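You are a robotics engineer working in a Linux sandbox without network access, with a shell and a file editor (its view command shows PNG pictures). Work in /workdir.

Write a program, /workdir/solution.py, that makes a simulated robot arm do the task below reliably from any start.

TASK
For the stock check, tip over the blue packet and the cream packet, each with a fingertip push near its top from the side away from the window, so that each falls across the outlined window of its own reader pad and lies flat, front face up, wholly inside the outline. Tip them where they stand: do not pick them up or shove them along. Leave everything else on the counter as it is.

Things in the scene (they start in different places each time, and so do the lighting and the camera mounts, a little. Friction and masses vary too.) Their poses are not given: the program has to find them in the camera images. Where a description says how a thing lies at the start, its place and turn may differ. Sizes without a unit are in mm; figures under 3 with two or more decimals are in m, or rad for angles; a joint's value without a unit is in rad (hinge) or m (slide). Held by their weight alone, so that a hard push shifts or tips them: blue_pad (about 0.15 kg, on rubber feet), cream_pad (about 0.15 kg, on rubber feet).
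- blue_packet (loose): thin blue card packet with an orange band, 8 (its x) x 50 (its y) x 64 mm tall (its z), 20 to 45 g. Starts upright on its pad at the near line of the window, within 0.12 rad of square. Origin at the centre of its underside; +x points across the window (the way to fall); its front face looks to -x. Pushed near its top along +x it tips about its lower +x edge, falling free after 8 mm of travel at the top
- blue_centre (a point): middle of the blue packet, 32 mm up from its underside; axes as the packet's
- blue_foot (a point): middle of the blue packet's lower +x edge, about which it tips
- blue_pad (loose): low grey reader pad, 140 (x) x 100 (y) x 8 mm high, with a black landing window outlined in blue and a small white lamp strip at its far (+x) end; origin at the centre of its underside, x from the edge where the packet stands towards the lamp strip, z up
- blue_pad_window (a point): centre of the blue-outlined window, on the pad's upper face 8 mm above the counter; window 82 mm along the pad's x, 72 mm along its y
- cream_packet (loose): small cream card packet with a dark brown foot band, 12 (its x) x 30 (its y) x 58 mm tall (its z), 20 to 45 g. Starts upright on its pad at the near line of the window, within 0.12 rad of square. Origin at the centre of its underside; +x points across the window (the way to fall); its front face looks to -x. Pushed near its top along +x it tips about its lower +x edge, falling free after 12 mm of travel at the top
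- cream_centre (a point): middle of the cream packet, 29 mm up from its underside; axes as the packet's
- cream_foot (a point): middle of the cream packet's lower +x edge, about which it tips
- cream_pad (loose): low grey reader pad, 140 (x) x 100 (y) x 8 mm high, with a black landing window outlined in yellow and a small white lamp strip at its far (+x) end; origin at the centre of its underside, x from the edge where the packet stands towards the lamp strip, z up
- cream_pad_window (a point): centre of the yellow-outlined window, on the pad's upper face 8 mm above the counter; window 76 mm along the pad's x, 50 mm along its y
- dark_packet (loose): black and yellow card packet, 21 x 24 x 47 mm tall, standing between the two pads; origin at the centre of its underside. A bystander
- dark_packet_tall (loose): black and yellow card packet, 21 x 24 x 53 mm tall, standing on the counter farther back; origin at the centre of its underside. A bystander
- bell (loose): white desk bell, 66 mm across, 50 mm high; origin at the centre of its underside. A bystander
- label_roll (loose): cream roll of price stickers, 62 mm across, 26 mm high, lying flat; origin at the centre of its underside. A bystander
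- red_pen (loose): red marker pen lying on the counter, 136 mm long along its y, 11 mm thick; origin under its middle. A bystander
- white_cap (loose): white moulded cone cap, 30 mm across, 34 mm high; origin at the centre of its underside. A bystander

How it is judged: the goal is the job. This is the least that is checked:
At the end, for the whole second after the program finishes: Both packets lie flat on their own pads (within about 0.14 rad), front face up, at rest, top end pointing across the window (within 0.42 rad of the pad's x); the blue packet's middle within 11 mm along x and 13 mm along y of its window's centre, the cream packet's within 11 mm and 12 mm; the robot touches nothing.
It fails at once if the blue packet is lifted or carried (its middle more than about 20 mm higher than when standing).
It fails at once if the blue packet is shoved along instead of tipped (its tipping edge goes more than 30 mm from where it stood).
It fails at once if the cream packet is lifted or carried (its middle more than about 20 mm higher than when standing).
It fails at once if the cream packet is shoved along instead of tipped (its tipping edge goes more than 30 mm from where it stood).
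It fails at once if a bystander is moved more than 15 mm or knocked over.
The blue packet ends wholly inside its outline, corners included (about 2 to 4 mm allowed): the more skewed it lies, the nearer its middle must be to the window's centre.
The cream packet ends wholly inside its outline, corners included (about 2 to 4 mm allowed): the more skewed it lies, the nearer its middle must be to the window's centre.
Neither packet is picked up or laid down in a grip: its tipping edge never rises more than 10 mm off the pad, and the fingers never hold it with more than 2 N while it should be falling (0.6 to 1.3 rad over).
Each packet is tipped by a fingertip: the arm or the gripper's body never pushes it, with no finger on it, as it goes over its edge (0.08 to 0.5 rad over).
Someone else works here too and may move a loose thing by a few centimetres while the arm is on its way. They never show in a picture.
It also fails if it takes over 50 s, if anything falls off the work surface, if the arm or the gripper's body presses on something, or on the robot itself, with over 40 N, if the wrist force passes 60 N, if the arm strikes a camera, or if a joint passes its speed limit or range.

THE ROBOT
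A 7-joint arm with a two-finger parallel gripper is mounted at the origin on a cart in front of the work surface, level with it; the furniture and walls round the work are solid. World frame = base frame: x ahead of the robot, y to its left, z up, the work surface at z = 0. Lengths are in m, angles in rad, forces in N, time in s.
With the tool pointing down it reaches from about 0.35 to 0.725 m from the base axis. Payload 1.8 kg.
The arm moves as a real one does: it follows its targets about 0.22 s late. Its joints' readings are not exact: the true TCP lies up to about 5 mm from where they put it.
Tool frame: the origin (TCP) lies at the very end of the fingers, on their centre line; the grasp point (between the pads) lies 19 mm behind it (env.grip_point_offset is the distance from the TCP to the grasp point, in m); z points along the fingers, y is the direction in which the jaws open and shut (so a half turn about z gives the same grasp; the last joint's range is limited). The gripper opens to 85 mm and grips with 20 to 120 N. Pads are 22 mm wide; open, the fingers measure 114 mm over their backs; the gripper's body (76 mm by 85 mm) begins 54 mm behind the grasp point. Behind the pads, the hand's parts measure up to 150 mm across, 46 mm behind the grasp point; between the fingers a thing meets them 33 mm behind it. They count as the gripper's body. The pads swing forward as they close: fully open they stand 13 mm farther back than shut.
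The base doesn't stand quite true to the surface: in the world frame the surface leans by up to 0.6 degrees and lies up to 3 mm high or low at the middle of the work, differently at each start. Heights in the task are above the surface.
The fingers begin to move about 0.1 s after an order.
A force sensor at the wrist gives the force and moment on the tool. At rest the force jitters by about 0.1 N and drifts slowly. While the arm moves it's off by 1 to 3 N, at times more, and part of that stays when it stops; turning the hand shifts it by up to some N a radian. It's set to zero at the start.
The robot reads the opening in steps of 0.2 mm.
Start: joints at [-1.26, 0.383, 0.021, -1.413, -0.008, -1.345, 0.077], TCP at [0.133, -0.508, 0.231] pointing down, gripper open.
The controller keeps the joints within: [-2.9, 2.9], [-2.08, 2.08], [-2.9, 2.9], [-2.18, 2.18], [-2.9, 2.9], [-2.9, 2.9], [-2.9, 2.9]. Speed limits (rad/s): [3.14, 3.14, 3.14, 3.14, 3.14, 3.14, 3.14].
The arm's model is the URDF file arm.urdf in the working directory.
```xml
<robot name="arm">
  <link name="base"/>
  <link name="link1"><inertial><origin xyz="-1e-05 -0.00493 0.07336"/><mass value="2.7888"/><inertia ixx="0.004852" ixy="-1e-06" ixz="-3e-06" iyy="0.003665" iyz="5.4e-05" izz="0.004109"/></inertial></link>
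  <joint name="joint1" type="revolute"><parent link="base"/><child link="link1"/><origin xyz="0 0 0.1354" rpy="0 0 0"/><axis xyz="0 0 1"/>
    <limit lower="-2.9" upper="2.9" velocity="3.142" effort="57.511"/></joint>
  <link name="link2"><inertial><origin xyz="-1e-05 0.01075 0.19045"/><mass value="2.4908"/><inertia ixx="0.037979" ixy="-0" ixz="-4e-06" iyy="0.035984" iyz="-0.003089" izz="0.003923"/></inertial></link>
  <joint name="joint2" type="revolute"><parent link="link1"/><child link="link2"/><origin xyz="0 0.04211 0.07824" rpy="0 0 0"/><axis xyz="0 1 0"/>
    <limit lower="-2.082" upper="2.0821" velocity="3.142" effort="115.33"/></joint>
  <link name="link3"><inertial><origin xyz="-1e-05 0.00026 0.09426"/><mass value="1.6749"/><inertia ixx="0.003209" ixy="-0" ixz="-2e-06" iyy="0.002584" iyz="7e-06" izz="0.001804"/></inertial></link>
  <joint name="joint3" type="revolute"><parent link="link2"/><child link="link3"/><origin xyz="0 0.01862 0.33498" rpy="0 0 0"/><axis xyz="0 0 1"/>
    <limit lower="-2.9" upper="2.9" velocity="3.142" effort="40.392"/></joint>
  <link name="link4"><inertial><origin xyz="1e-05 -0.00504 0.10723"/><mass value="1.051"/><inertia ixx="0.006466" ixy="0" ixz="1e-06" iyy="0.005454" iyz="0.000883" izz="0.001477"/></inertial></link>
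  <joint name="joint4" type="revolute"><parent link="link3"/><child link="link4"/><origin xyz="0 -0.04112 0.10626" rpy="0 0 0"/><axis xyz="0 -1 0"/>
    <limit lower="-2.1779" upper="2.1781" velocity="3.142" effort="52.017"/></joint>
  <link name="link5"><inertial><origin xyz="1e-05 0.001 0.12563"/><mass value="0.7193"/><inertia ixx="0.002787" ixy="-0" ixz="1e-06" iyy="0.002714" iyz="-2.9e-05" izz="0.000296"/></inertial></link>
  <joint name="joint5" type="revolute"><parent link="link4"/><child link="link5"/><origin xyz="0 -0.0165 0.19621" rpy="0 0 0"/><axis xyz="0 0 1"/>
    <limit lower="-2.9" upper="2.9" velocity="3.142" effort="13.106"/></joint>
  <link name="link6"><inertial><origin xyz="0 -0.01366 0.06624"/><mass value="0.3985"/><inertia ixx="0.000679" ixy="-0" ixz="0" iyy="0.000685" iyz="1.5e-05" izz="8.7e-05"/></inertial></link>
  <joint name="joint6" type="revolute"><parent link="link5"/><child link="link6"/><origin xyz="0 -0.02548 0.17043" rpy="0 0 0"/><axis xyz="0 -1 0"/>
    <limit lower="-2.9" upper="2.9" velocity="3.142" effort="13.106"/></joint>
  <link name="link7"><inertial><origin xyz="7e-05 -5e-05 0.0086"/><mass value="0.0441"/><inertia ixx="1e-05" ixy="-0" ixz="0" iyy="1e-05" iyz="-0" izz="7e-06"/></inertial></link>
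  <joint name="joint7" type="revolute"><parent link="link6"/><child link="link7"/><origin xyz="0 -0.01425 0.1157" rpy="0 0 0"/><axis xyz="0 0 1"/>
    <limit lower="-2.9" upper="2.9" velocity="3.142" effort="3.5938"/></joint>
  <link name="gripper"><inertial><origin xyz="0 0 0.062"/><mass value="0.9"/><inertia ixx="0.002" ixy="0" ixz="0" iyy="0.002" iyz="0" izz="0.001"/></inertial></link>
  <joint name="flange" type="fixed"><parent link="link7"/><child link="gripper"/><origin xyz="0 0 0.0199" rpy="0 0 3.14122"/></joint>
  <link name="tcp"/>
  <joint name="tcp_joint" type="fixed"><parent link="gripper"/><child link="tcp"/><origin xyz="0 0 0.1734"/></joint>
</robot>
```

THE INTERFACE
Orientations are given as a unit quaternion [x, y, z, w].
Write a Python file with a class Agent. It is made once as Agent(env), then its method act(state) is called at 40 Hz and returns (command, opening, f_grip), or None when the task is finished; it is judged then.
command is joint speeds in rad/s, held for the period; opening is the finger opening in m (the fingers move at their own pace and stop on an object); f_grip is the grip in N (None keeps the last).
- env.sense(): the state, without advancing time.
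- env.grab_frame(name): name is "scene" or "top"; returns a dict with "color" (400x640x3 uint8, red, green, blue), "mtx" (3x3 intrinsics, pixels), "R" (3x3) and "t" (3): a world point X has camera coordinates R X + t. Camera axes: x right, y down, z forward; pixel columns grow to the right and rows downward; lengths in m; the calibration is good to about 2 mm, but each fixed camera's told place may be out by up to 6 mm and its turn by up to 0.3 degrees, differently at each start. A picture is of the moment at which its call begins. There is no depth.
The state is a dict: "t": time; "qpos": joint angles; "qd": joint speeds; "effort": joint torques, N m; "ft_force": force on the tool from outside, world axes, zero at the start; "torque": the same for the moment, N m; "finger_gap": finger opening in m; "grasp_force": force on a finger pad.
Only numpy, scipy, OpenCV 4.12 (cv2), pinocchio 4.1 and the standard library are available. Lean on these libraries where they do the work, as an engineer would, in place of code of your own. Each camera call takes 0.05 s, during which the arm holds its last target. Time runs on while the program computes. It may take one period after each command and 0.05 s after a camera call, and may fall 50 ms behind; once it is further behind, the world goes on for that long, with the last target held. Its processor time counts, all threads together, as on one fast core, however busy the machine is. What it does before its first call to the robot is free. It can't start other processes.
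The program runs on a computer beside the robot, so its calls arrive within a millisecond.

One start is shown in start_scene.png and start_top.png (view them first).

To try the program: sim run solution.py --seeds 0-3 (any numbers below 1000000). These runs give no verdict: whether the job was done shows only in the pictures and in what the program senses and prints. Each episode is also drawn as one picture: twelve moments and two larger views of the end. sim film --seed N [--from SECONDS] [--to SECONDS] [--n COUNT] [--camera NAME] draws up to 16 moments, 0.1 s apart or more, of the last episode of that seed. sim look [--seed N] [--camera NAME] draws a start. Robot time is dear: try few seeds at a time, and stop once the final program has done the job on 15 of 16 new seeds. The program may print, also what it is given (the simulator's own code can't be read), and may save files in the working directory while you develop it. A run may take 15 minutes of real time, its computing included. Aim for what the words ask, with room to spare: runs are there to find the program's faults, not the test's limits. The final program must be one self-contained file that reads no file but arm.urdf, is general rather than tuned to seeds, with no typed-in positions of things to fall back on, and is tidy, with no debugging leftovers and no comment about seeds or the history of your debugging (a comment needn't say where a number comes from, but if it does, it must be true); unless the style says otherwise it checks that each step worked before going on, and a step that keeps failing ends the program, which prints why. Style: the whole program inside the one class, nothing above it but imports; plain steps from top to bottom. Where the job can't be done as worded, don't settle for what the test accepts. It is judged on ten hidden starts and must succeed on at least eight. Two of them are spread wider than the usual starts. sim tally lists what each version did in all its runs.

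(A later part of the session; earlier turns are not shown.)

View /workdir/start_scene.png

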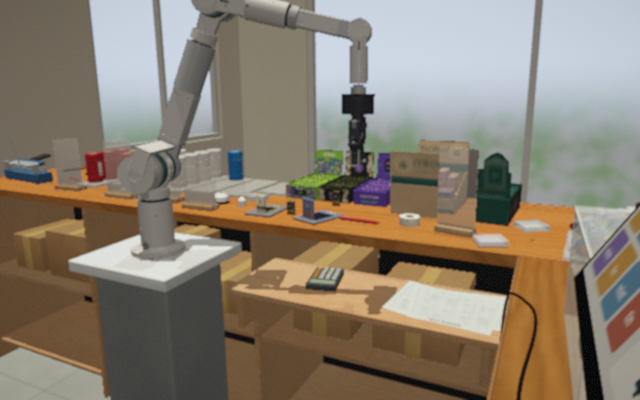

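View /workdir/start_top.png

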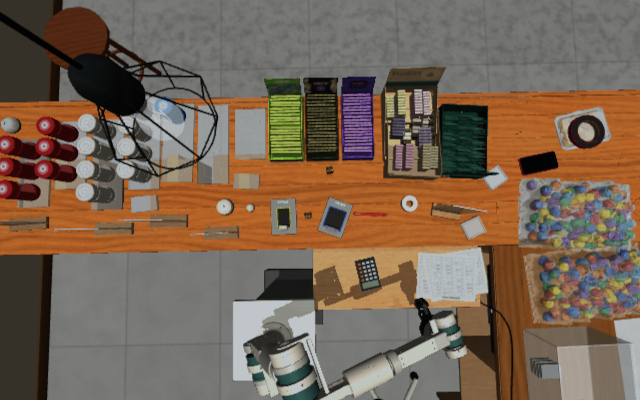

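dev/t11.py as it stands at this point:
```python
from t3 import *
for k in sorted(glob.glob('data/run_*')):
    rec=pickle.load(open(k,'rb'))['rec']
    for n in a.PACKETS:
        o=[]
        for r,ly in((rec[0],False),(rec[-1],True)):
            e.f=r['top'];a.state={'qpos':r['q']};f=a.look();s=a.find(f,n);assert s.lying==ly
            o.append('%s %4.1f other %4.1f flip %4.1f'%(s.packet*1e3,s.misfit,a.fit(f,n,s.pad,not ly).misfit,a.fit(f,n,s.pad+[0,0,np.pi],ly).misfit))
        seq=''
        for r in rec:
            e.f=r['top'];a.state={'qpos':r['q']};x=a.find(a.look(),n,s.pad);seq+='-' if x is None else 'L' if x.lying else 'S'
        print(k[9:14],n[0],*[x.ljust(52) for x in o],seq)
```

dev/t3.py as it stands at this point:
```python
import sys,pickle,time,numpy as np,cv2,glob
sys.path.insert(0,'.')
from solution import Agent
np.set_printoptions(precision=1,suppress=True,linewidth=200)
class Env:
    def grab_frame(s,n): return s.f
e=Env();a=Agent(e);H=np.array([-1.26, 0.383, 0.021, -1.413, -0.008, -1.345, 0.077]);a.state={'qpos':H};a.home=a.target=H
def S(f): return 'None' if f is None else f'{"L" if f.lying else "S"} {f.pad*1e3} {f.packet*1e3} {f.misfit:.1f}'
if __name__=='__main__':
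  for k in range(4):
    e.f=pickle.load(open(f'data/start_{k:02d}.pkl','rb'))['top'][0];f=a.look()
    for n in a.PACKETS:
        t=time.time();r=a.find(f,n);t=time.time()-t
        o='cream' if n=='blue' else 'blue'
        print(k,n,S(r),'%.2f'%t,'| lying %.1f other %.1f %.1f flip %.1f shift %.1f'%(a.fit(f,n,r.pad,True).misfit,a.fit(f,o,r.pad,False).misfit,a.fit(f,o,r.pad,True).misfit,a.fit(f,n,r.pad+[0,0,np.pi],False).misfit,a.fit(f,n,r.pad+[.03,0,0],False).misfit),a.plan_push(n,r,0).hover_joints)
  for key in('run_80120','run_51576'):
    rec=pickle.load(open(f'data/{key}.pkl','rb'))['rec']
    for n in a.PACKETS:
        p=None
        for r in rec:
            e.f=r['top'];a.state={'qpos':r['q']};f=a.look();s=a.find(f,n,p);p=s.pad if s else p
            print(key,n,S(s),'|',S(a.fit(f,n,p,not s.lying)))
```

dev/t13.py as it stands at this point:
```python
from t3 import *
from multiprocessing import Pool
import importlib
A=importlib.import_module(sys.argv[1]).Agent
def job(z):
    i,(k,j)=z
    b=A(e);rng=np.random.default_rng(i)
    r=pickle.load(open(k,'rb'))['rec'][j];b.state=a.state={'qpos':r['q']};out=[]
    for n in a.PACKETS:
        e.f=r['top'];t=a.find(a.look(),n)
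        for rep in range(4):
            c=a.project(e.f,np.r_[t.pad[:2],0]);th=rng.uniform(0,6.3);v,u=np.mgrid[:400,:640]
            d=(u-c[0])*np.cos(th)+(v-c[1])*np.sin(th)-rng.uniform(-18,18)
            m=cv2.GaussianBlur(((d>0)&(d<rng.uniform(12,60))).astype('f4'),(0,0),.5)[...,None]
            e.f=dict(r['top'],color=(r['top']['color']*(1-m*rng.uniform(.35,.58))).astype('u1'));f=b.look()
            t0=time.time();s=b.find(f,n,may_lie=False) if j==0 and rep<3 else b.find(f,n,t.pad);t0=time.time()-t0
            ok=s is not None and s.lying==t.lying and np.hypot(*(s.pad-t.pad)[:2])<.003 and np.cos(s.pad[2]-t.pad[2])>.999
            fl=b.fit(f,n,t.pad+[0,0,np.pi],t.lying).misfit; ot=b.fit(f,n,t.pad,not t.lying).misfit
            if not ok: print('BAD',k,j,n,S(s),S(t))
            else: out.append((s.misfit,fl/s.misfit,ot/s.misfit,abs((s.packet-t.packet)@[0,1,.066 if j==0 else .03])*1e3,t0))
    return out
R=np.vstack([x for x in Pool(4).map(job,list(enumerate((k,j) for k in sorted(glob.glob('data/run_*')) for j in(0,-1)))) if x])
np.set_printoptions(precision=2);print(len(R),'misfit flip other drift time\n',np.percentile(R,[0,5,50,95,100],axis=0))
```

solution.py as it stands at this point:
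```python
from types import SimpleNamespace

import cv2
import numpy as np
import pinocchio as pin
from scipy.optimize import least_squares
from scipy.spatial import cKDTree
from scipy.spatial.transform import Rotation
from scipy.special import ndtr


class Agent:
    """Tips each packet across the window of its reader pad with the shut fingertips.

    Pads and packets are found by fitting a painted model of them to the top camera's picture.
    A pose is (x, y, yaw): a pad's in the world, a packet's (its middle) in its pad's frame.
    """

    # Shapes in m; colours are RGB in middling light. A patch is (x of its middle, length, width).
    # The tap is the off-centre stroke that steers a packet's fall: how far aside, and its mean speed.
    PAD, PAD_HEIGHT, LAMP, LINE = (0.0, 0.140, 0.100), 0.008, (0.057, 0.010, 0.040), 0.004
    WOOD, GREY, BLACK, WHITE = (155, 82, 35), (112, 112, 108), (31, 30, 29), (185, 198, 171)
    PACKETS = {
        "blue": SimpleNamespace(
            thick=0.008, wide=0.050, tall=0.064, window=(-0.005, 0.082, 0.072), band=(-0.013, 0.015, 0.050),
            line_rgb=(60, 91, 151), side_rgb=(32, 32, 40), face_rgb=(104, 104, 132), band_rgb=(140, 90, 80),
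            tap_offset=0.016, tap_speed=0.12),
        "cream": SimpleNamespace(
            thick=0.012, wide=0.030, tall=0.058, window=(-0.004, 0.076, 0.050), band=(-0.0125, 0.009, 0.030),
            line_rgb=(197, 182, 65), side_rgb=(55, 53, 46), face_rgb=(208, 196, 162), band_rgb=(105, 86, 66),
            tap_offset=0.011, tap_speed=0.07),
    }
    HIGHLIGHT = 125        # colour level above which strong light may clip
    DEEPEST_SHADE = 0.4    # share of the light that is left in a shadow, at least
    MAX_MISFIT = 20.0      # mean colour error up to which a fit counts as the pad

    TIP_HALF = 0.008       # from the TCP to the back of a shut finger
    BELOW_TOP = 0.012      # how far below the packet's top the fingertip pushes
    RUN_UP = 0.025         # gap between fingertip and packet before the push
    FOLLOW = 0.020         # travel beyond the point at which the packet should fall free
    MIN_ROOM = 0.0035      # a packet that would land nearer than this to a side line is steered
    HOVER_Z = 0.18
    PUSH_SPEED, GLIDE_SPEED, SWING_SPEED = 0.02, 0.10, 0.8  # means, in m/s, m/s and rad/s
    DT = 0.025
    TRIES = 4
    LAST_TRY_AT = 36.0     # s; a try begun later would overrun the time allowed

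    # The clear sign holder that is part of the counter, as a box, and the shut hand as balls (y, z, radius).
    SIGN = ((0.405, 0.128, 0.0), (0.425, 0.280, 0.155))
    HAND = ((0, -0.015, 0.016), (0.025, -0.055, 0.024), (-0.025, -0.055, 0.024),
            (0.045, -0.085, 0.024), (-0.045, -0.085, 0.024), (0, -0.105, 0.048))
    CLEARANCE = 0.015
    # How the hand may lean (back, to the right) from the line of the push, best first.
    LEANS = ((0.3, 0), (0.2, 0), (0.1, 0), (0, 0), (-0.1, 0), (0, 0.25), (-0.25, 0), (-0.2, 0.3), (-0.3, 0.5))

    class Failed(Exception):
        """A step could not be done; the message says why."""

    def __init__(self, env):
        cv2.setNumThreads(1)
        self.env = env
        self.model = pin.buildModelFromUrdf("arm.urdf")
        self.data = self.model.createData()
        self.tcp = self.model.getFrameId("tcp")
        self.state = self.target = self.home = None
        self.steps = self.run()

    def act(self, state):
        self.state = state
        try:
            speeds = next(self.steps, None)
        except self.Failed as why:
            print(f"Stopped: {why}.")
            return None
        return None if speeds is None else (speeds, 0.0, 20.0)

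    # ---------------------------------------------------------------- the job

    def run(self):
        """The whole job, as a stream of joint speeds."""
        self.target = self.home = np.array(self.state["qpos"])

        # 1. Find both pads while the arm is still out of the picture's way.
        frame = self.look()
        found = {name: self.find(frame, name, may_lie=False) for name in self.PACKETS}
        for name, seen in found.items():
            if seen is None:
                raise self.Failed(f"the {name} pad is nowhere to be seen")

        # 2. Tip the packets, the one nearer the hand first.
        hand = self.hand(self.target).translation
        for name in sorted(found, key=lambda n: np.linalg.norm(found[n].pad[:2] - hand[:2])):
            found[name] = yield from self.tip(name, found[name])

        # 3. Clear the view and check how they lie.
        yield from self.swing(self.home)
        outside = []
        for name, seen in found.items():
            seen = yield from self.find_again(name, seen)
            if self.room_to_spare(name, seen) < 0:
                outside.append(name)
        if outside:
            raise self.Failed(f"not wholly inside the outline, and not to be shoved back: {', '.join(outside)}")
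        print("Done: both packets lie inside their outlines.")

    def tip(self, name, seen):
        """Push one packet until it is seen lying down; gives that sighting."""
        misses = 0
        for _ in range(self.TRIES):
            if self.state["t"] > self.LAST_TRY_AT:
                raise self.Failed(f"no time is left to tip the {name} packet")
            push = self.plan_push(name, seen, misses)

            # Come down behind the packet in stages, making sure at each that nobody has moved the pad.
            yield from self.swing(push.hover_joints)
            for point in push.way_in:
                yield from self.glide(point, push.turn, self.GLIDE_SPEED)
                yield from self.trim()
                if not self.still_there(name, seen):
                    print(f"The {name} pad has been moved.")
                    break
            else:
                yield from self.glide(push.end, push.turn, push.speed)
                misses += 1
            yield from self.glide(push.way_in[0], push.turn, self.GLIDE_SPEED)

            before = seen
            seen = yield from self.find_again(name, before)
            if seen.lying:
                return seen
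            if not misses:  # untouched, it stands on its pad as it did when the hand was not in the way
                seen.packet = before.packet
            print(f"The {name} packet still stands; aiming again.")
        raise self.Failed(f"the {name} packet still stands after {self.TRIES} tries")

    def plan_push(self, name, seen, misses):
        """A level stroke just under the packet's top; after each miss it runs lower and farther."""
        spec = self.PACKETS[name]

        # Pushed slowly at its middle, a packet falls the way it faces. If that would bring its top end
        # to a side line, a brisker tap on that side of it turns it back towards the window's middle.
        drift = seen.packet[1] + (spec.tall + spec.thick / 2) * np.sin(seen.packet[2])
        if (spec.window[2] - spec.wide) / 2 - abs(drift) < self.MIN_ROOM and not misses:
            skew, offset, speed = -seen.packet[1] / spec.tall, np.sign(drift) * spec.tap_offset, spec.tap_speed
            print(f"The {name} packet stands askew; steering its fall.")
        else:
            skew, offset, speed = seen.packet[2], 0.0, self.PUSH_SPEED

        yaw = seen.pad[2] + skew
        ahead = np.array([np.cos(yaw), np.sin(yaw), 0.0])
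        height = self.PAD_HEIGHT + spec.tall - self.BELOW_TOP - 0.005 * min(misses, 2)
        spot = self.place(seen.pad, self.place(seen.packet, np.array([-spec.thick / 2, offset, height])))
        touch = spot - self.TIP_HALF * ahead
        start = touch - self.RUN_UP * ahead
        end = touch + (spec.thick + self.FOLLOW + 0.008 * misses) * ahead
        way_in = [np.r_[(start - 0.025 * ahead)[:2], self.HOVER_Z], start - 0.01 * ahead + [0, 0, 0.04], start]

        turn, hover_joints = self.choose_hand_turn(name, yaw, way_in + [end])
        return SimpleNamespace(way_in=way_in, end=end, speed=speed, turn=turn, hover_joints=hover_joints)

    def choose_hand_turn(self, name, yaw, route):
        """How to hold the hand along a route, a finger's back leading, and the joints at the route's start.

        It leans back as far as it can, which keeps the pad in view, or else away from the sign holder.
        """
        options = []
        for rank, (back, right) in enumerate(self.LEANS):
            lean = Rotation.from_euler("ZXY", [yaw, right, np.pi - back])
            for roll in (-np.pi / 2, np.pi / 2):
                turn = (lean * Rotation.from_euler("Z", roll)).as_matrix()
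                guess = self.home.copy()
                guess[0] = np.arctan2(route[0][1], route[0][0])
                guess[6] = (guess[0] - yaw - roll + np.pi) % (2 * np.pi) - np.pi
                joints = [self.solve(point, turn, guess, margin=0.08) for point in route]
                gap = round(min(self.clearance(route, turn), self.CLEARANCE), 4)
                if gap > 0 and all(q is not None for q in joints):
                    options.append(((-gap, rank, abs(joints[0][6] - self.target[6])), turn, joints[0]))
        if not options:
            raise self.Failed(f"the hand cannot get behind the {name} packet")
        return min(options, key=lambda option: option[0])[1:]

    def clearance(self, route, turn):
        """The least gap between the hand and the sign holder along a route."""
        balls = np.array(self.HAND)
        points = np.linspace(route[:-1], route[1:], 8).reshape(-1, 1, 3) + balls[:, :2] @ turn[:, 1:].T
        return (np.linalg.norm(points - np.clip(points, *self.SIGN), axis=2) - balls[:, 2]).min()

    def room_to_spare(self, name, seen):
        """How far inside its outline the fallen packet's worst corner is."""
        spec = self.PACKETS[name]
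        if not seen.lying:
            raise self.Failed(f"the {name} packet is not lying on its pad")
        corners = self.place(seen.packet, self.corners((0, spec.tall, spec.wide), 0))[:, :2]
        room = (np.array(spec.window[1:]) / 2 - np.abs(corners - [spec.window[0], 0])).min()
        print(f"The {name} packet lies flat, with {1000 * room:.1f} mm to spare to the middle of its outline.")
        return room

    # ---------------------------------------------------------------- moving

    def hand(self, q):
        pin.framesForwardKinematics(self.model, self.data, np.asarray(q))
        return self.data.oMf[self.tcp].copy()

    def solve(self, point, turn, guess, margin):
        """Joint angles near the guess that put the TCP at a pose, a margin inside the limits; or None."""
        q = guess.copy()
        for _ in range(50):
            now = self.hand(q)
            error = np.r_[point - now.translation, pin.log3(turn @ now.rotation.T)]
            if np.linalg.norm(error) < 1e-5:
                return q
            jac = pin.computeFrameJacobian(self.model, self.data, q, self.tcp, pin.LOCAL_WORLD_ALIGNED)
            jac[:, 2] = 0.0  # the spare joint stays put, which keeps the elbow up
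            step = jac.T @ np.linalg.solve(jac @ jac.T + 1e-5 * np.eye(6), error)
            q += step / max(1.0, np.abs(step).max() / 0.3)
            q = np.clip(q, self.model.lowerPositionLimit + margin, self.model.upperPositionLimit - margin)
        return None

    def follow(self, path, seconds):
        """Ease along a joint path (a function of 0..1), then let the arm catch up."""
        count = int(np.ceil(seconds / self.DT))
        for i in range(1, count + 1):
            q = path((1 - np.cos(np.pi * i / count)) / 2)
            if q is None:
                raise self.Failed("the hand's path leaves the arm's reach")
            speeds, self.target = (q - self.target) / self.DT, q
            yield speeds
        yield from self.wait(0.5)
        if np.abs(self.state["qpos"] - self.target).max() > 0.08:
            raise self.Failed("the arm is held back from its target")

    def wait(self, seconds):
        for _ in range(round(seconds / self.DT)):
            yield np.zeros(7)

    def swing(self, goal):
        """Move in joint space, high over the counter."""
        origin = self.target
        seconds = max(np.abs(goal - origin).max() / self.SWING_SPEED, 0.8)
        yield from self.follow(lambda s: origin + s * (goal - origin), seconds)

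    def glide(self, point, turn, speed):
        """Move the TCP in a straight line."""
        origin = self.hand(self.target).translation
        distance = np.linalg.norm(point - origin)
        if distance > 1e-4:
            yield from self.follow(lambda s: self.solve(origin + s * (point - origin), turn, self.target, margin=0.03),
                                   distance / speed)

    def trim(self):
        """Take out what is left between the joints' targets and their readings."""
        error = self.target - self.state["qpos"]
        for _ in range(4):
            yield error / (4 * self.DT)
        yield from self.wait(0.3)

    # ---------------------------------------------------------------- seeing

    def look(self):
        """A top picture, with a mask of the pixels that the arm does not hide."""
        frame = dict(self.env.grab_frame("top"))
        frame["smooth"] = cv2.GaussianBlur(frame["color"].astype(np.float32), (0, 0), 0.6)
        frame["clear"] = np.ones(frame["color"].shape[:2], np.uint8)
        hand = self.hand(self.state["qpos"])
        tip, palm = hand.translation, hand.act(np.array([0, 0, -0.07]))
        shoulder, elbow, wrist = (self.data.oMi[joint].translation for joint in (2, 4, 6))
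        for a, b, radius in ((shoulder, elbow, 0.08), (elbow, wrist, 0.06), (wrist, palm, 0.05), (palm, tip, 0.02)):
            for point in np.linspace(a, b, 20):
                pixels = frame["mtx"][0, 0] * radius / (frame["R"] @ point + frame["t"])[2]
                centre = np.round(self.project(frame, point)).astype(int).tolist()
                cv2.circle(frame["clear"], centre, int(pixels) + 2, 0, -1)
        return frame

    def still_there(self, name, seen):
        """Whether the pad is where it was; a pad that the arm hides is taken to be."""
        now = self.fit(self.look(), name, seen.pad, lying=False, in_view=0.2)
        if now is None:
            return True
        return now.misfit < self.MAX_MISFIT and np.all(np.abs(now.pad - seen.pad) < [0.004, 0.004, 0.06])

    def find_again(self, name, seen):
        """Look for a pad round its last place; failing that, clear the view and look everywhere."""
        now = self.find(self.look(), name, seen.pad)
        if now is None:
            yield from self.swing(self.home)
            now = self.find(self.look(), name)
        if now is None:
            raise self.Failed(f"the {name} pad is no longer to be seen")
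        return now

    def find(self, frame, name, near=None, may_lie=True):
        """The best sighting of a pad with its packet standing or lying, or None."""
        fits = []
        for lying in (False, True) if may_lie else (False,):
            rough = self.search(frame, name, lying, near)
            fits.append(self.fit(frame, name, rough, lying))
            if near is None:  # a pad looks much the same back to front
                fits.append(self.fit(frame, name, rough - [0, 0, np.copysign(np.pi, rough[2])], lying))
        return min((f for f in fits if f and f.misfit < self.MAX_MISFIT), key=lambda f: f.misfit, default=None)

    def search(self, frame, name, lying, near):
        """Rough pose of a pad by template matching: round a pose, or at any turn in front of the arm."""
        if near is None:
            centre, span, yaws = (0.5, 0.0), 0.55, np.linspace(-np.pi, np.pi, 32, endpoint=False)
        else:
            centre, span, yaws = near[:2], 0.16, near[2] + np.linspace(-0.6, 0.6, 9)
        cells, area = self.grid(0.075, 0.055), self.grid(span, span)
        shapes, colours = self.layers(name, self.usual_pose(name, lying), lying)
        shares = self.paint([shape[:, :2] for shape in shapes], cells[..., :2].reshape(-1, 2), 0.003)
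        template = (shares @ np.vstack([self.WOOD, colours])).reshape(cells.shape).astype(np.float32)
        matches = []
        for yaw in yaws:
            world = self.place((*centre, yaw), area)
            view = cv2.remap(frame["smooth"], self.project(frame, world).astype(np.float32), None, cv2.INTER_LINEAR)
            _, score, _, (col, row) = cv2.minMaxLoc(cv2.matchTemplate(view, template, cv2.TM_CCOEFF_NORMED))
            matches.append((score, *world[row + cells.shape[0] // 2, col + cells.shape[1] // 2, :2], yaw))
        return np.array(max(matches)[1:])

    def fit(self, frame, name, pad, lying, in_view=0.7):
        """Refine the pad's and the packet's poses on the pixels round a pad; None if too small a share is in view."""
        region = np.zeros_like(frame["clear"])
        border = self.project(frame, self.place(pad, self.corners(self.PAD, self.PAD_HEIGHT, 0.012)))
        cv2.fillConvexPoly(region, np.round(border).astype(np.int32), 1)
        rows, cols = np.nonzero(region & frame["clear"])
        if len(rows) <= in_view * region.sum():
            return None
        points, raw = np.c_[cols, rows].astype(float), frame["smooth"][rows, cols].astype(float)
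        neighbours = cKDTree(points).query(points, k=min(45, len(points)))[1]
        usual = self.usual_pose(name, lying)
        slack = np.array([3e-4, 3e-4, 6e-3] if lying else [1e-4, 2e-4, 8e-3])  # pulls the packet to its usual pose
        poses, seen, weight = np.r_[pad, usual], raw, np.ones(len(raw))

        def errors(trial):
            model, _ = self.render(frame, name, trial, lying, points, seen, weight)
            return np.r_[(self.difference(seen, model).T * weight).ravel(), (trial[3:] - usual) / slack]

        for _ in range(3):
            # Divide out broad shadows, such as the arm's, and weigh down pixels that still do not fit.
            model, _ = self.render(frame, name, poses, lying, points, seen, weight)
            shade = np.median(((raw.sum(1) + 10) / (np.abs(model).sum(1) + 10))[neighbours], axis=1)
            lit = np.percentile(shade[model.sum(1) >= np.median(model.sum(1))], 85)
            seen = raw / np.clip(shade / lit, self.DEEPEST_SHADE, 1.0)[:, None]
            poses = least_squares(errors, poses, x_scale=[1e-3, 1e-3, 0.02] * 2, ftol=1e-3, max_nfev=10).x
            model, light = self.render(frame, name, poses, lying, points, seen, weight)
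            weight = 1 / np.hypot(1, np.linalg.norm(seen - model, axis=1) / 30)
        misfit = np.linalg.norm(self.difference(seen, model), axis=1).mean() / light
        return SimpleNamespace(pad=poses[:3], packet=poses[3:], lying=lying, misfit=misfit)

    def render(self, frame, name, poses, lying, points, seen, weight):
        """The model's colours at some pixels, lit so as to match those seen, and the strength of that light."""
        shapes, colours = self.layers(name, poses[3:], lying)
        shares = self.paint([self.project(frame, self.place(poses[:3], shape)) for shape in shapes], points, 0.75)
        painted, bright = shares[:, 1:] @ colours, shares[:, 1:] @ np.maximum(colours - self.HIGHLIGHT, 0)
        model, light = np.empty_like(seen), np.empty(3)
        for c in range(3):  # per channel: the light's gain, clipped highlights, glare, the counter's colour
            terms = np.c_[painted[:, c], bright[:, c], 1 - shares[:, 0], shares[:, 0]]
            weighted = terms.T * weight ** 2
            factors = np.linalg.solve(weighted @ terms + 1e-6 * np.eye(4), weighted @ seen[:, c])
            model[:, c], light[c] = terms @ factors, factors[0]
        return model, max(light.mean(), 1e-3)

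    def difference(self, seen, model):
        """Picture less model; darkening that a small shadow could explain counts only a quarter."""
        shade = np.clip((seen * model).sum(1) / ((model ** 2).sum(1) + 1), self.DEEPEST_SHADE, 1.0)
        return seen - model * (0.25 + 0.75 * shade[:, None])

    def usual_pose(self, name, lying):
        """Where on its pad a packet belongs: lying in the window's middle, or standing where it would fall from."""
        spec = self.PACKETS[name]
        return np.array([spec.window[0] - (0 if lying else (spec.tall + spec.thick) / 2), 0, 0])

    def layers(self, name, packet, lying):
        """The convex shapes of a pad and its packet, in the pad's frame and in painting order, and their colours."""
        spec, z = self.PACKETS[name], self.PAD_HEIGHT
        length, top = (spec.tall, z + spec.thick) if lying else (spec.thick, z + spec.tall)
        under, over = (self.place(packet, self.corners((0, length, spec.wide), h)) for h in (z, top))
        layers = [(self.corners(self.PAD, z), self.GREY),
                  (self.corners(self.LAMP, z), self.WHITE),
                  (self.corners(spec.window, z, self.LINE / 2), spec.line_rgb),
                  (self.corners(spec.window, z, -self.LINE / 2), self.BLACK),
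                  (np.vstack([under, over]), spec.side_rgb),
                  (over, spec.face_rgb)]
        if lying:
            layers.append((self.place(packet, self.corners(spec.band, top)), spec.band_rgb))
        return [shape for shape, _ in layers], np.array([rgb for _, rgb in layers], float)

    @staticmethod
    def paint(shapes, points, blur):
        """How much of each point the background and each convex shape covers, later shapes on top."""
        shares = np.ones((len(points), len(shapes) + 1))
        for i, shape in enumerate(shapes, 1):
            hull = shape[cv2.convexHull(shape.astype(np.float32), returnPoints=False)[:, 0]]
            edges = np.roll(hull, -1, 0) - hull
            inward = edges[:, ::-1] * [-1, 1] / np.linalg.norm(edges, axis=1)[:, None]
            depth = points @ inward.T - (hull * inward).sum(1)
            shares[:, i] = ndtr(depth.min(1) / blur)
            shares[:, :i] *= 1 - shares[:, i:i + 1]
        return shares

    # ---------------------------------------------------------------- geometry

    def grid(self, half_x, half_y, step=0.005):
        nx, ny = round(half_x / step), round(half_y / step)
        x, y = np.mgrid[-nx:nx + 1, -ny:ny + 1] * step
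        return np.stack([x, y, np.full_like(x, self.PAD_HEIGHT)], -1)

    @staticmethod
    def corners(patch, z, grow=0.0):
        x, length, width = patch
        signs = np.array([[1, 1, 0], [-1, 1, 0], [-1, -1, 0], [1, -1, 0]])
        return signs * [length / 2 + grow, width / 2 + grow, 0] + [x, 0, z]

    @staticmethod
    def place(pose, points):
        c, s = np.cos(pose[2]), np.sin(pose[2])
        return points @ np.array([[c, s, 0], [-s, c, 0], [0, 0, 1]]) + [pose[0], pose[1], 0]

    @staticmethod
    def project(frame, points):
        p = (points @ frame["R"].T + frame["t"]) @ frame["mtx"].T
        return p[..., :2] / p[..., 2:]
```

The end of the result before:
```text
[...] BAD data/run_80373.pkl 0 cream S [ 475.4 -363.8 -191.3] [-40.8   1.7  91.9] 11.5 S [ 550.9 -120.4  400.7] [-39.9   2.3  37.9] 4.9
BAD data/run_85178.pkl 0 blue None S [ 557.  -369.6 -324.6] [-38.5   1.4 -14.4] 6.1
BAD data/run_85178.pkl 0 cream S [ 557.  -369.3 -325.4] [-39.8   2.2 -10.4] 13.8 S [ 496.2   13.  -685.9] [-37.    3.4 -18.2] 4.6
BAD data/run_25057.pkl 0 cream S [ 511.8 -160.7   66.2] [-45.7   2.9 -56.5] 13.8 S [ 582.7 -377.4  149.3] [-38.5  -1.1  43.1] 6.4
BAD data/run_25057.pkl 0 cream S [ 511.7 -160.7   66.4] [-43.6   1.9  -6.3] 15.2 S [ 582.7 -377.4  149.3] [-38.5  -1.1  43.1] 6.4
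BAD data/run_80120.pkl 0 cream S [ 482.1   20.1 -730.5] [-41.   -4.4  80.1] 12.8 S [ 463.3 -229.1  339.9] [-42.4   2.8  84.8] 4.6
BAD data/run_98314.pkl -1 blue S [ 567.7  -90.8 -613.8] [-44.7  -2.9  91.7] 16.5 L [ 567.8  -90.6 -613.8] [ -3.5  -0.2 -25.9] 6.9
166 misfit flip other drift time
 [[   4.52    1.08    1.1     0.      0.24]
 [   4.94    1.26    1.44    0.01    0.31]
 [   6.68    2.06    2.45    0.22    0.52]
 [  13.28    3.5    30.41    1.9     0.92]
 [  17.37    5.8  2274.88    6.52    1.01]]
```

```bash
cd /workdir; python3 - <<'E'
s=open('solution.py').read()
def rep(a,b):
    global s
    assert a in s,a
    s=s.replace(a,b)
a=s.index("        fits = []\n");b=s.index("    def fit(")
s=s[:a]+'''        postures = (False, True) if may_lie else (False,)
        guesses = self.search(frame, name, postures, near)
        if near is None:  # a pad looks much the same back to front
            guesses += [pad + [0, 0, np.pi] for pad in guesses]
        fits = [self.fit(frame, name, pad, lying) for pad in guesses for lying in postures]
        return min((f for f in fits if f and f.misfit < self.MAX_MISFIT), key=lambda f: f.misfit, default=None)

    def search(self, frame, name, postures, near):
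        """Likely poses of a pad by template matching: round a pose, or at any turn in front of the arm."""
        if near is None:
            centre, span, yaws, wanted = (0.5, 0.0), 0.55, np.linspace(-np.pi, np.pi, 32, endpoint=False), 3
        else:
            centre, span, yaws, wanted = near[:2], 0.16, near[2] + np.linspace(-0.6, 0.6, 9), 1
        cells, area = self.grid(0.075, 0.055), self.grid(span, span)
        picture = np.log(frame["smooth"] + 20)  # in logarithms a shadow keeps its contrast
        matches = []
        for lying in postures:
            shapes, colours = self.layers(name, self.usual_pose(name, lying), lying)
            shares = self.paint([shape[:, :2] for shape in shapes], cells[..., :2].reshape(-1, 2), 0.003)
            template = np.log(shares @ np.vstack([self.WOOD, colours]) + 20).reshape(cells.shape).astype(np.float32)
            for yaw in yaws:
                world = self.place((*centre, yaw), area)
                view = cv2.remap(picture, self.project(frame, world).astype(np.float32), None, cv2.INTER_LINEAR)
                scores = cv2.matchTemplate(view, template, cv2.TM_CCOEFF_NORMED)
                for _ in range(wanted):
                    _, score, _, (col, row) = cv2.minMaxLoc(scores)
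                    cv2.circle(scores, (col, row), 12, -1, -1)
                    matches.append((score, *world[row + cells.shape[0] // 2, col + cells.shape[1] // 2, :2], yaw))
        places = []
        for match in np.array(sorted(matches, reverse=True)):
            if all(np.linalg.norm(match[1:3] - pad[:2]) > 0.06 for pad in places):
                places.append(match[1:])
        return places[:wanted]

'''+s[b:]
open('solution.py','w').write(s)
E
export OMP_NUM_THREADS=1 OPENBLAS_NUM_THREADS=1; python3 dev/t13.py solution; sed -i 's/np.random.default_rng(i)/np.random.default_rng(i+int(sys.argv[2]))/' dev/t13.py;  python3 dev/t13.py solution 100
```

```text
BAD data/run_74679.pkl 0 cream S [ 455.1 -345.9  124.1] [-42.4  -4.7 -22.4] 12.7 S [ 526.9 -128.4 -508.9] [-40.2   2.5 -33. ] 5.4
BAD data/run_98314.pkl -1 blue S [ 567.7  -90.8 -613.8] [-44.7  -2.9  91.7] 16.5 L [ 567.8  -90.6 -613.8] [ -3.5  -0.2 -25.9] 6.9
174 misfit flip other drift time
 [[   4.52    1.08    1.11    0.      0.24]
 [   4.92    1.28    1.49    0.01    0.29]
 [   6.66    2.03    2.4     0.24    0.51]
 [  12.6     3.49   30.03    1.95    1.91]
 [  16.51    5.8  2274.88    6.52    2.09]]
BAD data/run_50621.pkl 0 cream S [ 466.7   -4.  -186.1] [-43.5  -1.  152.7] 11.3 S [ 460.9 -281.7 -251.3] [-36.7   2.3 -98.1] 4.6
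BAD data/run_50621.pkl 0 cream S [ 466.7   -4.  -186.1] [-43.5  -1.  152.7] 11.3 S [ 460.9 -281.7 -251.3] [-36.7   2.3 -98.1] 4.6
BAD data/run_74679.pkl -1 blue None L [ 455.  -346.1  121.8] [ -7.7  -0.9 -20.2] 7.7
BAD data/run_80120.pkl -1 blue S [ 482.3   20.2 -728.9] [-42.4   4.   64.3] 18.8 L [ 482.2   20.4 -728.2] [-2.2  3.9 44.7] 6.4
BAD data/run_80373.pkl 0 cream S [ 475.4 -363.8 -191.9] [-40.7   0.2  59.6] 12.1 S [ 550.9 -120.4  400.7] [-39.9   2.3  37.9] 4.9
171 misfit flip other drift time
 [[   4.72    1.08    1.22    0.      0.23]
 [   5.14    1.33    1.36    0.02    0.28]
 [   6.75    1.98    2.26    0.3     0.48]
 [  13.4     3.16   29.31    2.49    2.01]
 [  19.98    3.93 2448.08    5.08    2.42]]
```

```bash
cd /workdir; python3 - <<'E'
s=open('solution.py').read()
def rep(a,b):
    global s
    assert a in s,a
    s=s.replace(a,b)
rep("            model[:, c], light[c] = terms","            factors[1] = min(max(factors[1], -factors[0]), 0.3 * factors[0])\n            model[:, c], light[c] = terms")
a=s.index("            # Divide out broad");b=s.index("            poses = least_squares")
s=s[:a]+'''            for _ in range(4):  # divide out broad shadows, such as the arm's
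                model, _ = self.render(frame, name, poses, lying, points, seen, weight)
                shade = np.median(((raw.sum(1) + 10) / (np.abs(model).sum(1) + 10))[neighbours], axis=1)
                lit = np.percentile(shade[model.sum(1) >= np.median(model.sum(1))], 95)
                seen = raw / np.clip(shade / lit, self.DEEPEST_SHADE, 1.0)[:, None]
'''+s[b:]
rep("axis=1) / 30)\n","axis=1) / 30)  # stray pixels count less\n")
open('solution.py','w').write(s)
open('dev/v85.py','w').write(s.replace("], 95)","], 85)"))
E
export OMP_NUM_THREADS=1 OPENBLAS_NUM_THREADS=1; for v in solution v85; do for s in 0 100; do python3 dev/t13.py $v $s; done; done
```

```text
176 misfit flip other drift time
 [[   4.26    1.21    1.23    0.      0.29]
 [   4.76    1.4     1.41    0.01    0.33]
 [   6.3     2.01    2.21    0.19    0.58]
 [   8.44    3.15   23.79    1.89    2.21]
 [  13.02    4.99 2680.22    5.89    2.45]]
BAD data/run_74679.pkl -1 blue S [ 455.2 -345.9  123.6] [-41.4   1.3   1.4] 12.0 L [ 455.  -346.1  121.8] [ -7.7  -1.  -19.8] 7.7
175 misfit flip other drift time
 [[   4.64    1.22    1.23    0.      0.28]
 [   4.96    1.38    1.38    0.02    0.32]
 [   6.28    1.96    2.01    0.25    0.56]
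 [   9.82    2.95   22.42    2.15    2.16]
 [  16.68    5.27 4420.9     3.55    2.28]]
176 misfit flip other drift time
 [[   4.37    1.05    1.23    0.      0.26]
 [   4.78    1.32    1.38    0.01    0.32]
 [   6.46    2.07    2.23    0.18    0.53]
 [  11.94    3.47   35.34    1.99    2.07]
 [  17.8     5.33 3261.81    6.53    2.65]]
172 misfit flip other drift time
 [[   4.65    1.1     1.16    0.      0.3 ]
 [   5.01    1.3     1.38    0.02    0.35]
 [   6.57    2.05    2.12    0.28    0.55]
 [  13.27    3.08   52.92    2.36    2.16]
 [  19.9     8.4  3217.88    4.46    2.31]]
```

```bash
cd /workdir; export OMP_NUM_THREADS=1 OPENBLAS_NUM_THREADS=1; python3 dev/t11.py; awk 'length>120' solution.py; sim run solution.py --seeds 106 | grep -v drawn
```

```text
25057 b [-45.8  -1.  -63.5]  6.2 other 13.5 flip  9.9        [ -7.9  -4.5 -94.5]  7.8 other 39.0 flip 21.0        SSSSSSSSLLL
25057 c [-38.5  -1.3  48.1]  6.2 other 10.2 flip 11.8        [-1.9 -0.3 11.3]  6.4 other 15469.5 flip 15.5        SSSSLLLLLLL
50621 b [ -44.3   -2.5 -126.8]  4.8 other 12.7 flip  8.8     [  -7.    -7.6 -113.1]  6.2 other 35.2 flip 19.5     SSSSSSSSSSSSSSLLL
50621 c [-36.7   2.3 -96.4]  4.8 other  6.6 flip  7.4        [  -0.5   -1.2 -110.6]  4.5 other 82.4 flip 10.6     SSSSSSSSLLLLLLLLL
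51576 b [-43.5   2.   49.4]  5.2 other  9.9 flip  8.6        [-7.9  2.8 49.3]  6.3 other 40.0 flip 17.5           SSSSSL
51576 c [-37.8  -0.8  71.3]  5.9 other 10.7 flip 11.2        [-3.2  0.5 31.2]  5.8 other 183.9 flip 15.4          SSSLLL
74679 b [-44.6   1.  -14.9]  5.8 other 10.3 flip  9.4        [ -7.7  -1.  -19.8]  7.7 other 16.4 flip 20.0        SSSLLLLLL
74679 c [-40.2   2.4 -33.1]  5.2 other  8.1 flip  8.1        [ -3.3   0.3 -43. ]  5.6 other 51.4 flip 12.4        SSSSSSLLL
75469 b [-42.8   2.3  24.5]  4.6 other  9.3 flip  7.4        [-6.7  3.3  6.3]  5.8 other 21.1 flip 16.2           SSSSLLLLLLLL
75469 c [-40.2   2.4  87. ]  4.1 other  6.2 flip  7.4        [ -3.8   1.7 -14.5]  4.3 other 27.9 flip  9.5        SSSSSSSSLLLL
80120 b [-39.2   1.3  74.7]  4.7 other 10.7 flip  8.6        [-2.2  4.1 44.6]  6.1 other 39.4 flip 21.2           SSSSSSLLL
80120 c [-42.3   2.5  92.9]  4.6 other  9.1 flip 10.1        [-6.9  4.3 54.2]  5.3 other 19335.9 flip 13.9        SSSLLLLLL
80165 b [-41.3   3.5  12.4]  4.4 other  9.3 flip  7.4        [ -4.3   1.8 -30.7]  5.8 other 39.4 flip 18.9        SSSSSSLLL
80165 c [-37.5   4.2  98.8]  4.6 other  6.4 flip  8.4        [ -1.9   7.5 117.2]  5.2 other 38.5 flip 12.7        SSSLLLLLL
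80373 b [-39.2   0.7  96.3]  5.0 other 11.2 flip  9.0        [-3.3  4.7 55.8]  6.8 other 23.6 flip 22.8           SSSSLLLLLLL
80373 c [-39.9   2.3  41.5]  4.8 other  7.8 flip  9.7        [-5.4  1.4 -7.2]  5.5 other 124.4 flip 12.9          SSSSSSSSLLL
85024 b [ -42.2   -0.2 -119.6]  5.0 other  9.8 flip  8.2     [-5.2 -0.4 -9.2]  6.1 other 18.3 flip 18.1           SSSSLLLLLLL
85024 c [-37.2   4.2 -48.2]  4.8 other  6.5 flip  9.3        [ -3.2   2.4 -48.6]  4.5 other 37.1 flip 10.0        SSSSSSSSLLL
85178 b [-38.5   1.4 -15.6]  5.9 other  9.4 flip 14.5        [ -2.3   0.5 -16.6]  7.3 other 25.6 flip 20.1        SSSLLLLLL
85178 c [-36.9   3.5 -17.1]  4.6 other  7.4 flip  7.3        [ -1.6   2.6 -30.4]  4.8 other 74.7 flip 12.6        SSSSSSLLL
98314 b [-41.3   1.6  10. ]  5.7 other 12.5 flip  8.9        [ -3.5  -0.2 -25.6]  6.8 other 39.4 flip 20.7        SSSSSSLLL
98314 c [-38.7  -0.8 113.9]  5.0 other 10.7 flip 11.1        [-2.2  2.7 89.8]  5.4 other 257.2 flip 14.3          SSSLLLLLL
seed 106: ran (28.72 s, 3.38 s of it while the program computed)
  peaks (forces smoothed over 0.04 s; joint_speed as a share of its limit): {'wrist_N': 3.27, 'joint_speed': 0.39}
  printed:
    The blue packet lies flat, with 2.3 mm to spare to the middle of its outline.
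    The cream packet lies flat, with 4.5 mm to spare to the middle of its outline.
    Done: both packets lie inside their outlines.
1 run
```

```bash
cd /workdir; sim run solution.py --seeds 200-207 | grep -vE "drawn|printed"
```

```text
seed 200: ran (31.39 s, 4.92 s of it while the program computed)
  peaks (forces smoothed over 0.04 s; joint_speed as a share of its limit): {'wrist_N': 1.88, 'joint_speed': 0.4}
    The blue packet lies flat, with 2.6 mm to spare to the middle of its outline.
    The cream packet lies flat, with 4.4 mm to spare to the middle of its outline.
    Done: both packets lie inside their outlines.
seed 201: ran (30.38 s, 5.36 s of it while the program computed)
  peaks (forces smoothed over 0.04 s; joint_speed as a share of its limit): {'wrist_N': 2.56, 'joint_speed': 0.41}
    The blue packet lies flat, with 4.7 mm to spare to the middle of its outline.
    The cream packet lies flat, with 4.1 mm to spare to the middle of its outline.
    Done: both packets lie inside their outlines.
seed 202: ran (29.21 s, 5.61 s of it while the program computed)
  peaks (forces smoothed over 0.04 s; joint_speed as a share of its limit): {'wrist_N': 3.13, 'joint_speed': 0.37}
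    The blue packet lies flat, with 6.4 mm to spare to the middle of its outline.
    The cream packet lies flat, with 5.2 mm to spare to the middle of its outline.
    Done: both packets lie inside their outlines.
seed 203: ran (31.18 s, 5.78 s of it while the program computed)
  peaks (forces smoothed over 0.04 s; joint_speed as a share of its limit): {'wrist_N': 1.27, 'joint_speed': 0.39}
    The blue packet lies flat, with 5.4 mm to spare to the middle of its outline.
    The cream packet lies flat, with 7.0 mm to spare to the middle of its outline.
    Done: both packets lie inside their outlines.
seed 204: ran (27.96 s, 4.53 s of it while the program computed)
  peaks (forces smoothed over 0.04 s; joint_speed as a share of its limit): {'wrist_N': 3.44, 'joint_speed': 0.36}
    The blue packet lies flat, with 7.6 mm to spare to the middle of its outline.
    The cream packet lies flat, with 6.6 mm to spare to the middle of its outline.
    Done: both packets lie inside their outlines.
seed 205: ran (27.68 s, 4.38 s of it while the program computed)
  peaks (forces smoothed over 0.04 s; joint_speed as a share of its limit): {'wrist_N': 3.13, 'joint_speed': 0.36}
    The blue packet lies flat, with 5.4 mm to spare to the middle of its outline.
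    The cream packet lies flat, with 7.2 mm to spare to the middle of its outline.
    Done: both packets lie inside their outlines.
seed 206: ran (26.12 s, 4.17 s of it while the program computed)
  peaks (forces smoothed over 0.04 s; joint_speed as a share of its limit): {'wrist_N': 2.67, 'joint_speed': 0.38}
    The cream packet stands askew; steering its fall.
    The blue packet lies flat, with 7.4 mm to spare to the middle of its outline.
    The cream packet lies flat, with 2.4 mm to spare to the middle of its outline.
    Done: both packets lie inside their outlines.
seed 207: ran (28.11 s, 5.96 s of it while the program computed)
  peaks (forces smoothed over 0.04 s; joint_speed as a share of its limit): {'wrist_N': 1.78, 'joint_speed': 0.38}
    The cream packet stands askew; steering its fall.
    The blue packet lies flat, with 4.3 mm to spare to the middle of its outline.
    The cream packet lies flat, with 2.7 mm to spare to the middle of its outline.
    Done: both packets lie inside their outlines.
8 run
```

```bash
cd /workdir; sim run solution.py --seeds 208-215 | grep -vE "drawn|printed"; sim tally; ls -t pics | head -17
```

```text
seed 208: ran (26.72 s, 3.84 s of it while the program computed)
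  peaks (forces smoothed over 0.04 s; joint_speed as a share of its limit): {'wrist_N': 3.2, 'joint_speed': 0.4}
    The cream packet stands askew; steering its fall.
    The blue packet lies flat, with 4.3 mm to spare to the middle of its outline.
    The cream packet lies flat, with 6.0 mm to spare to the middle of its outline.
    Done: both packets lie inside their outlines.
seed 209: ran (29.98 s, 3.78 s of it while the program computed)
  peaks (forces smoothed over 0.04 s; joint_speed as a share of its limit): {'wrist_N': 1.12, 'joint_speed': 0.39}
    The blue packet lies flat, with 8.1 mm to spare to the middle of its outline.
    The cream packet lies flat, with 6.5 mm to spare to the middle of its outline.
    Done: both packets lie inside their outlines.
seed 210: ran (29.15 s, 4.05 s of it while the program computed)
  peaks (forces smoothed over 0.04 s; joint_speed as a share of its limit): {'wrist_N': 2.18, 'joint_speed': 0.4}
    The blue packet lies flat, with 5.5 mm to spare to the middle of its outline.
    The cream packet lies flat, with 3.8 mm to spare to the middle of its outline.
    Done: both packets lie inside their outlines.
seed 211: ran (27.26 s, 3.93 s of it while the program computed)
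  peaks (forces smoothed over 0.04 s; joint_speed as a share of its limit): {'wrist_N': 3.11, 'joint_speed': 0.35}
    The blue packet lies flat, with 6.9 mm to spare to the middle of its outline.
    The cream packet lies flat, with 6.1 mm to spare to the middle of its outline.
    Done: both packets lie inside their outlines.
seed 212: ran (28.27 s, 3.54 s of it while the program computed)
  peaks (forces smoothed over 0.04 s; joint_speed as a share of its limit): {'wrist_N': 2.84, 'joint_speed': 0.39}
    The blue packet lies flat, with 6.2 mm to spare to the middle of its outline.
    The cream packet lies flat, with 8.2 mm to spare to the middle of its outline.
    Done: both packets lie inside their outlines.
seed 213: ran (31.37 s, 4.14 s of it while the program computed)
  peaks (forces smoothed over 0.04 s; joint_speed as a share of its limit): {'wrist_N': 1.65, 'joint_speed': 0.39}
    The blue packet lies flat, with 5.8 mm to spare to the middle of its outline.
    The cream packet lies flat, with 6.1 mm to spare to the middle of its outline.
    Done: both packets lie inside their outlines.
seed 214: ran (27.66 s, 5.21 s of it while the program computed)
  peaks (forces smoothed over 0.04 s; joint_speed as a share of its limit): {'wrist_N': 2.71, 'joint_speed': 0.4}
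    The cream packet stands askew; steering its fall.
    The blue packet lies flat, with 5.1 mm to spare to the middle of its outline.
    The cream packet lies flat, with 6.5 mm to spare to the middle of its outline.
    Done: both packets lie inside their outlines.
seed 215: ran (27.2 s, 3.92 s of it while the program computed)
  peaks (forces smoothed over 0.04 s; joint_speed as a share of its limit): {'wrist_N': 1.92, 'joint_speed': 0.39}
    The blue packet stands askew; steering its fall.
    The blue packet lies flat, with 6.1 mm to spare to the middle of its outline.
    The cream packet lies flat, with 7.9 mm to spare to the middle of its outline.
    Done: both packets lie inside their outlines.
8 run
versions 1-4: 12 runs
version 5, dev/expB.py: 1 runs, on seeds 4; peak wrist force 1 N, highest fall 0 mm
version 6, dev/expC.py: 3 runs, on seeds 0,2,4; peak wrist force 3 N, highest fall 0 mm
version 7, dev/expD.py: 2 runs, on seeds 0,4; peak wrist force 3 N, highest fall 0 mm
version 8, dev/expD.py: 2 runs, on seeds 0,4; peak wrist force 3 N, highest fall 0 mm
version 9, dev/expD.py: 2 runs, on seeds 0,4; peak wrist force 25 N, highest fall 0 mm
version 10, dev/expC.py: 2 runs, on seeds 0,4; peak wrist force 3 N, highest fall 0 mm
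version 11, dev/expC.py: 2 runs, on seeds 0,4; peak wrist force 3 N, highest fall 0 mm
version 12, dev/expC.py: 2 runs, on seeds 0,4; peak wrist force 3 N, highest fall 0 mm
version 13, dev/fault.py: 1 runs, on seeds 6; peak wrist force 2 N, highest fall 0 mm
version 14, dev/rec.py: 4 runs, on seeds 7-10; peak wrist force 3 N, highest fall 0 mm
version 15, solution.py: 16 runs, on seeds 100-115; peak wrist force 4 N, highest fall 0 mm
version 16, solution.py as it stands: 17 runs, on seeds 106,200-215; peak wrist force 3 N, highest fall 0 mm
film_66_215.png
film_66_214.png
film_66_213.png
film_66_212.png
film_66_211.png
film_66_210.png
film_66_209.png
film_66_208.png
film_58_207.png
film_58_206.png
film_58_205.png
film_58_204.png
film_58_203.png
film_58_202.png
film_58_201.png
film_58_200.png
film_50_106.png
```

```bash
cd /workdir; cat > dev/t14.py <<'E'
from t3 import *
from scipy.spatial.transform import Rotation as R
pad=np.array([.4822,.0204,-.7276]);yaw=pad[2]-.0014/.064;ah=np.array([np.cos(yaw),np.sin(yaw),0]);lf=np.array([-ah[1],ah[0],0])
st=a.place(pad,np.array([-.0401,.0014,.06]))-.04*ah;hv=np.r_[(st-.05*ah)[:2],.14]
T=R.from_euler('ZYZ',[yaw,np.pi-.1,np.pi/2]).as_matrix()
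for o in(0,.012,.02,.028): print(o,round(1e3*a.clearance([hv,st+o*lf,st+o*lf+.056*ah],T),1))
E
python3 dev/t14.py
for s in $(seq 200 215); do sim film --seed $s --from 0 --to 50 --n 2 --camera top; done > dev/films.txt; cat dev/films.txt | head -3; python3 -c "
import cv2;print(cv2.imread(open('dev/films.txt').read().split()[1]).shape)"
```

```text
0 -2.3
0.012 -10.1
0.02 -17.3
0.028 -23.0
picture: /workdir/pics/part_2_200.png
picture: /workdir/pics/part_3_201.png
picture: /workdir/pics/part_4_202.png
(450, 1200, 3)
```

```bash
cd /workdir; python3 - <<'E'
import cv2,numpy as np
fs=[l.split()[1] for l in open('dev/films.txt')]
T=[]
for f in fs:
    im=cv2.imread(f);A,B=im[:,:600],im[:,600:]
    t=np.hstack([cv2.resize(x[175:285,140:440],None,fx=1.55,fy=1.55,interpolation=cv2.INTER_CUBIC) for x in(A,B)])
    cv2.putText(t,f[-7:-4],(3,165),0,.5,(255,255,255));T.append(t)
cv2.imwrite('dev/m.png',np.vstack([np.hstack(T[i:i+2]) for i in range(0,16,2)]))
E
```

View /workdir/dev/m.png

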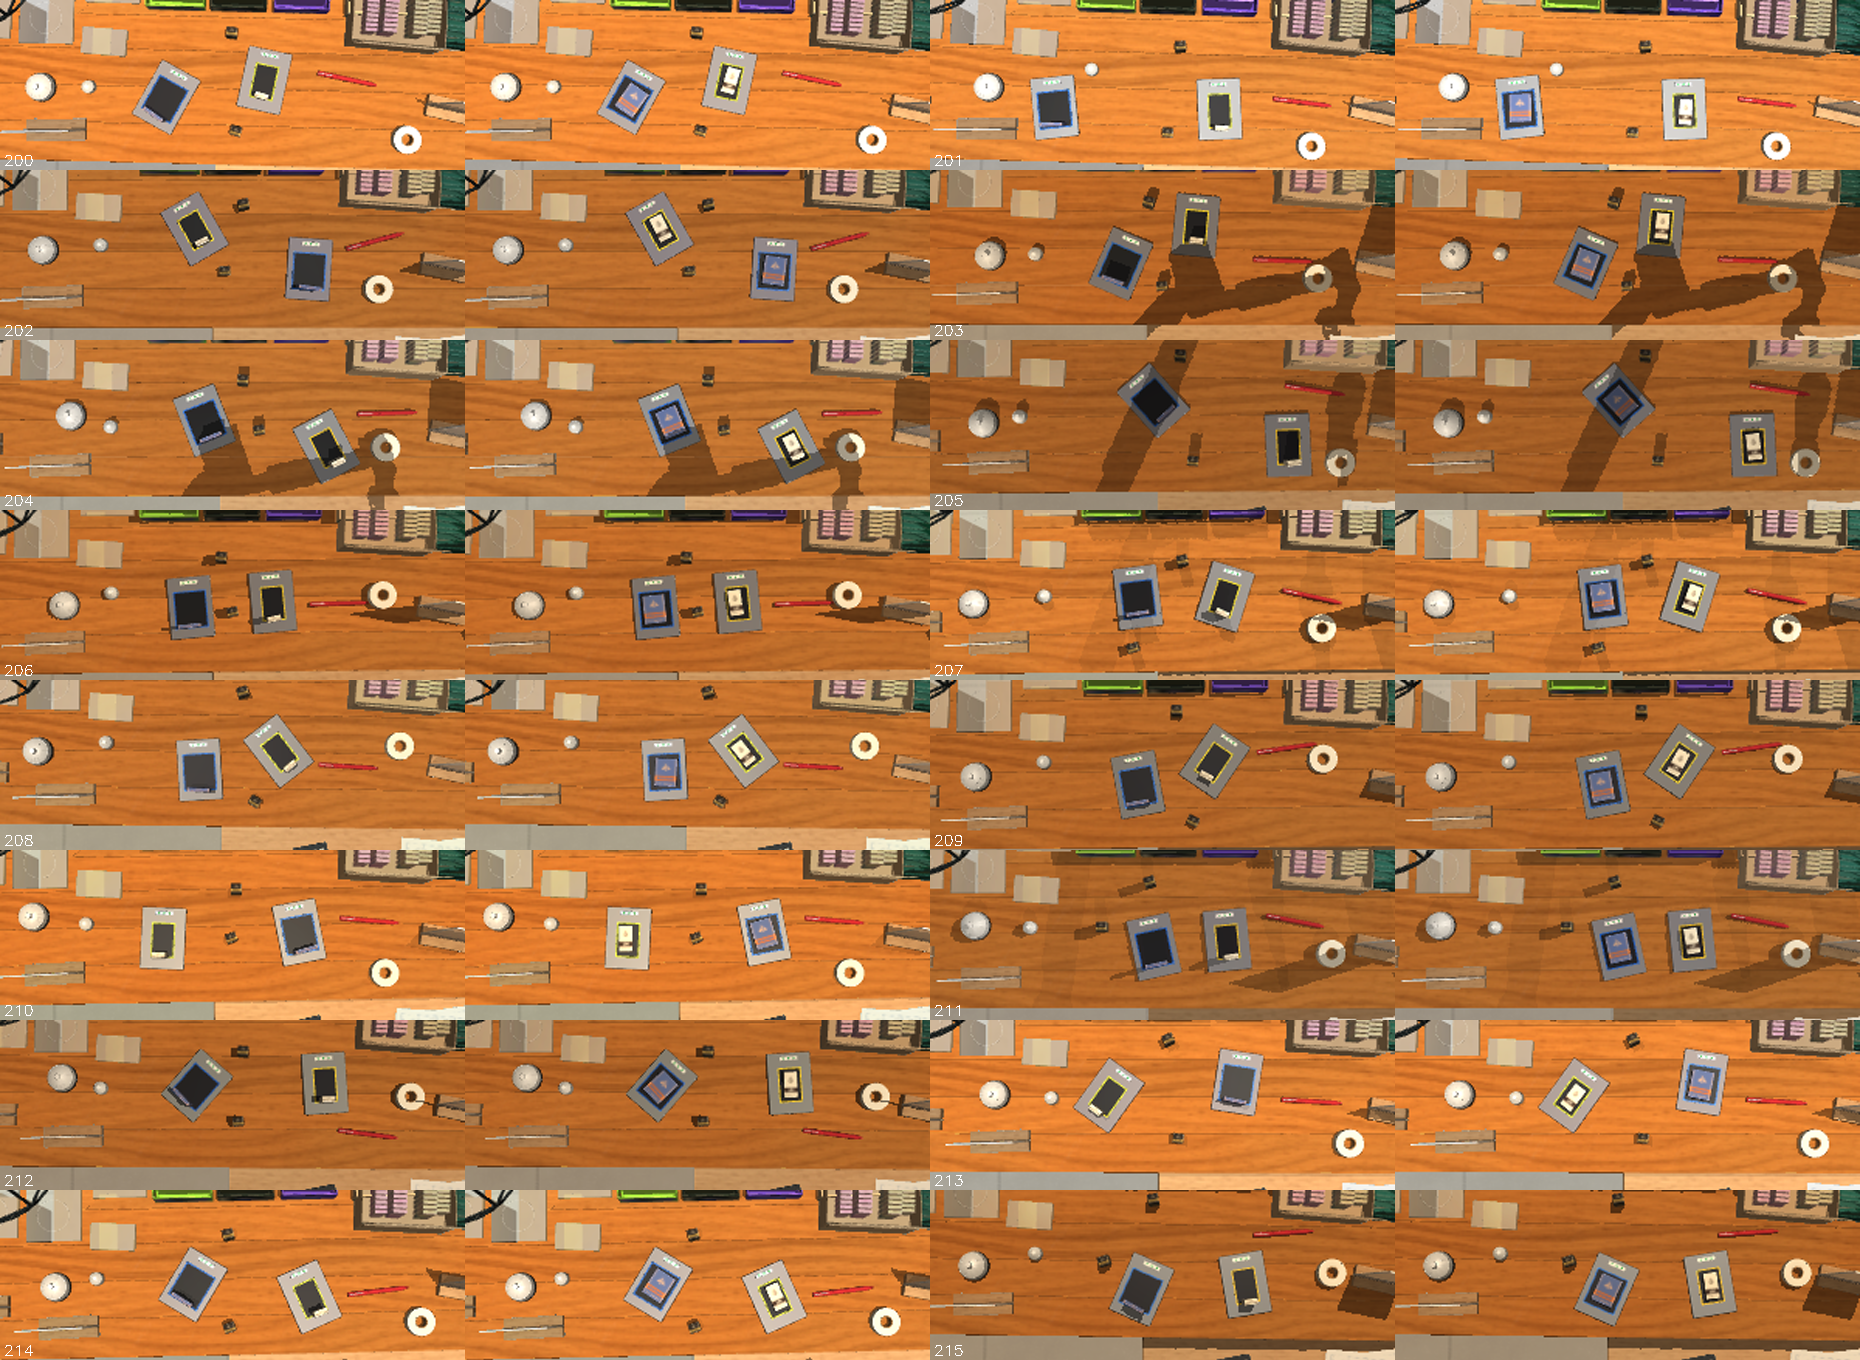

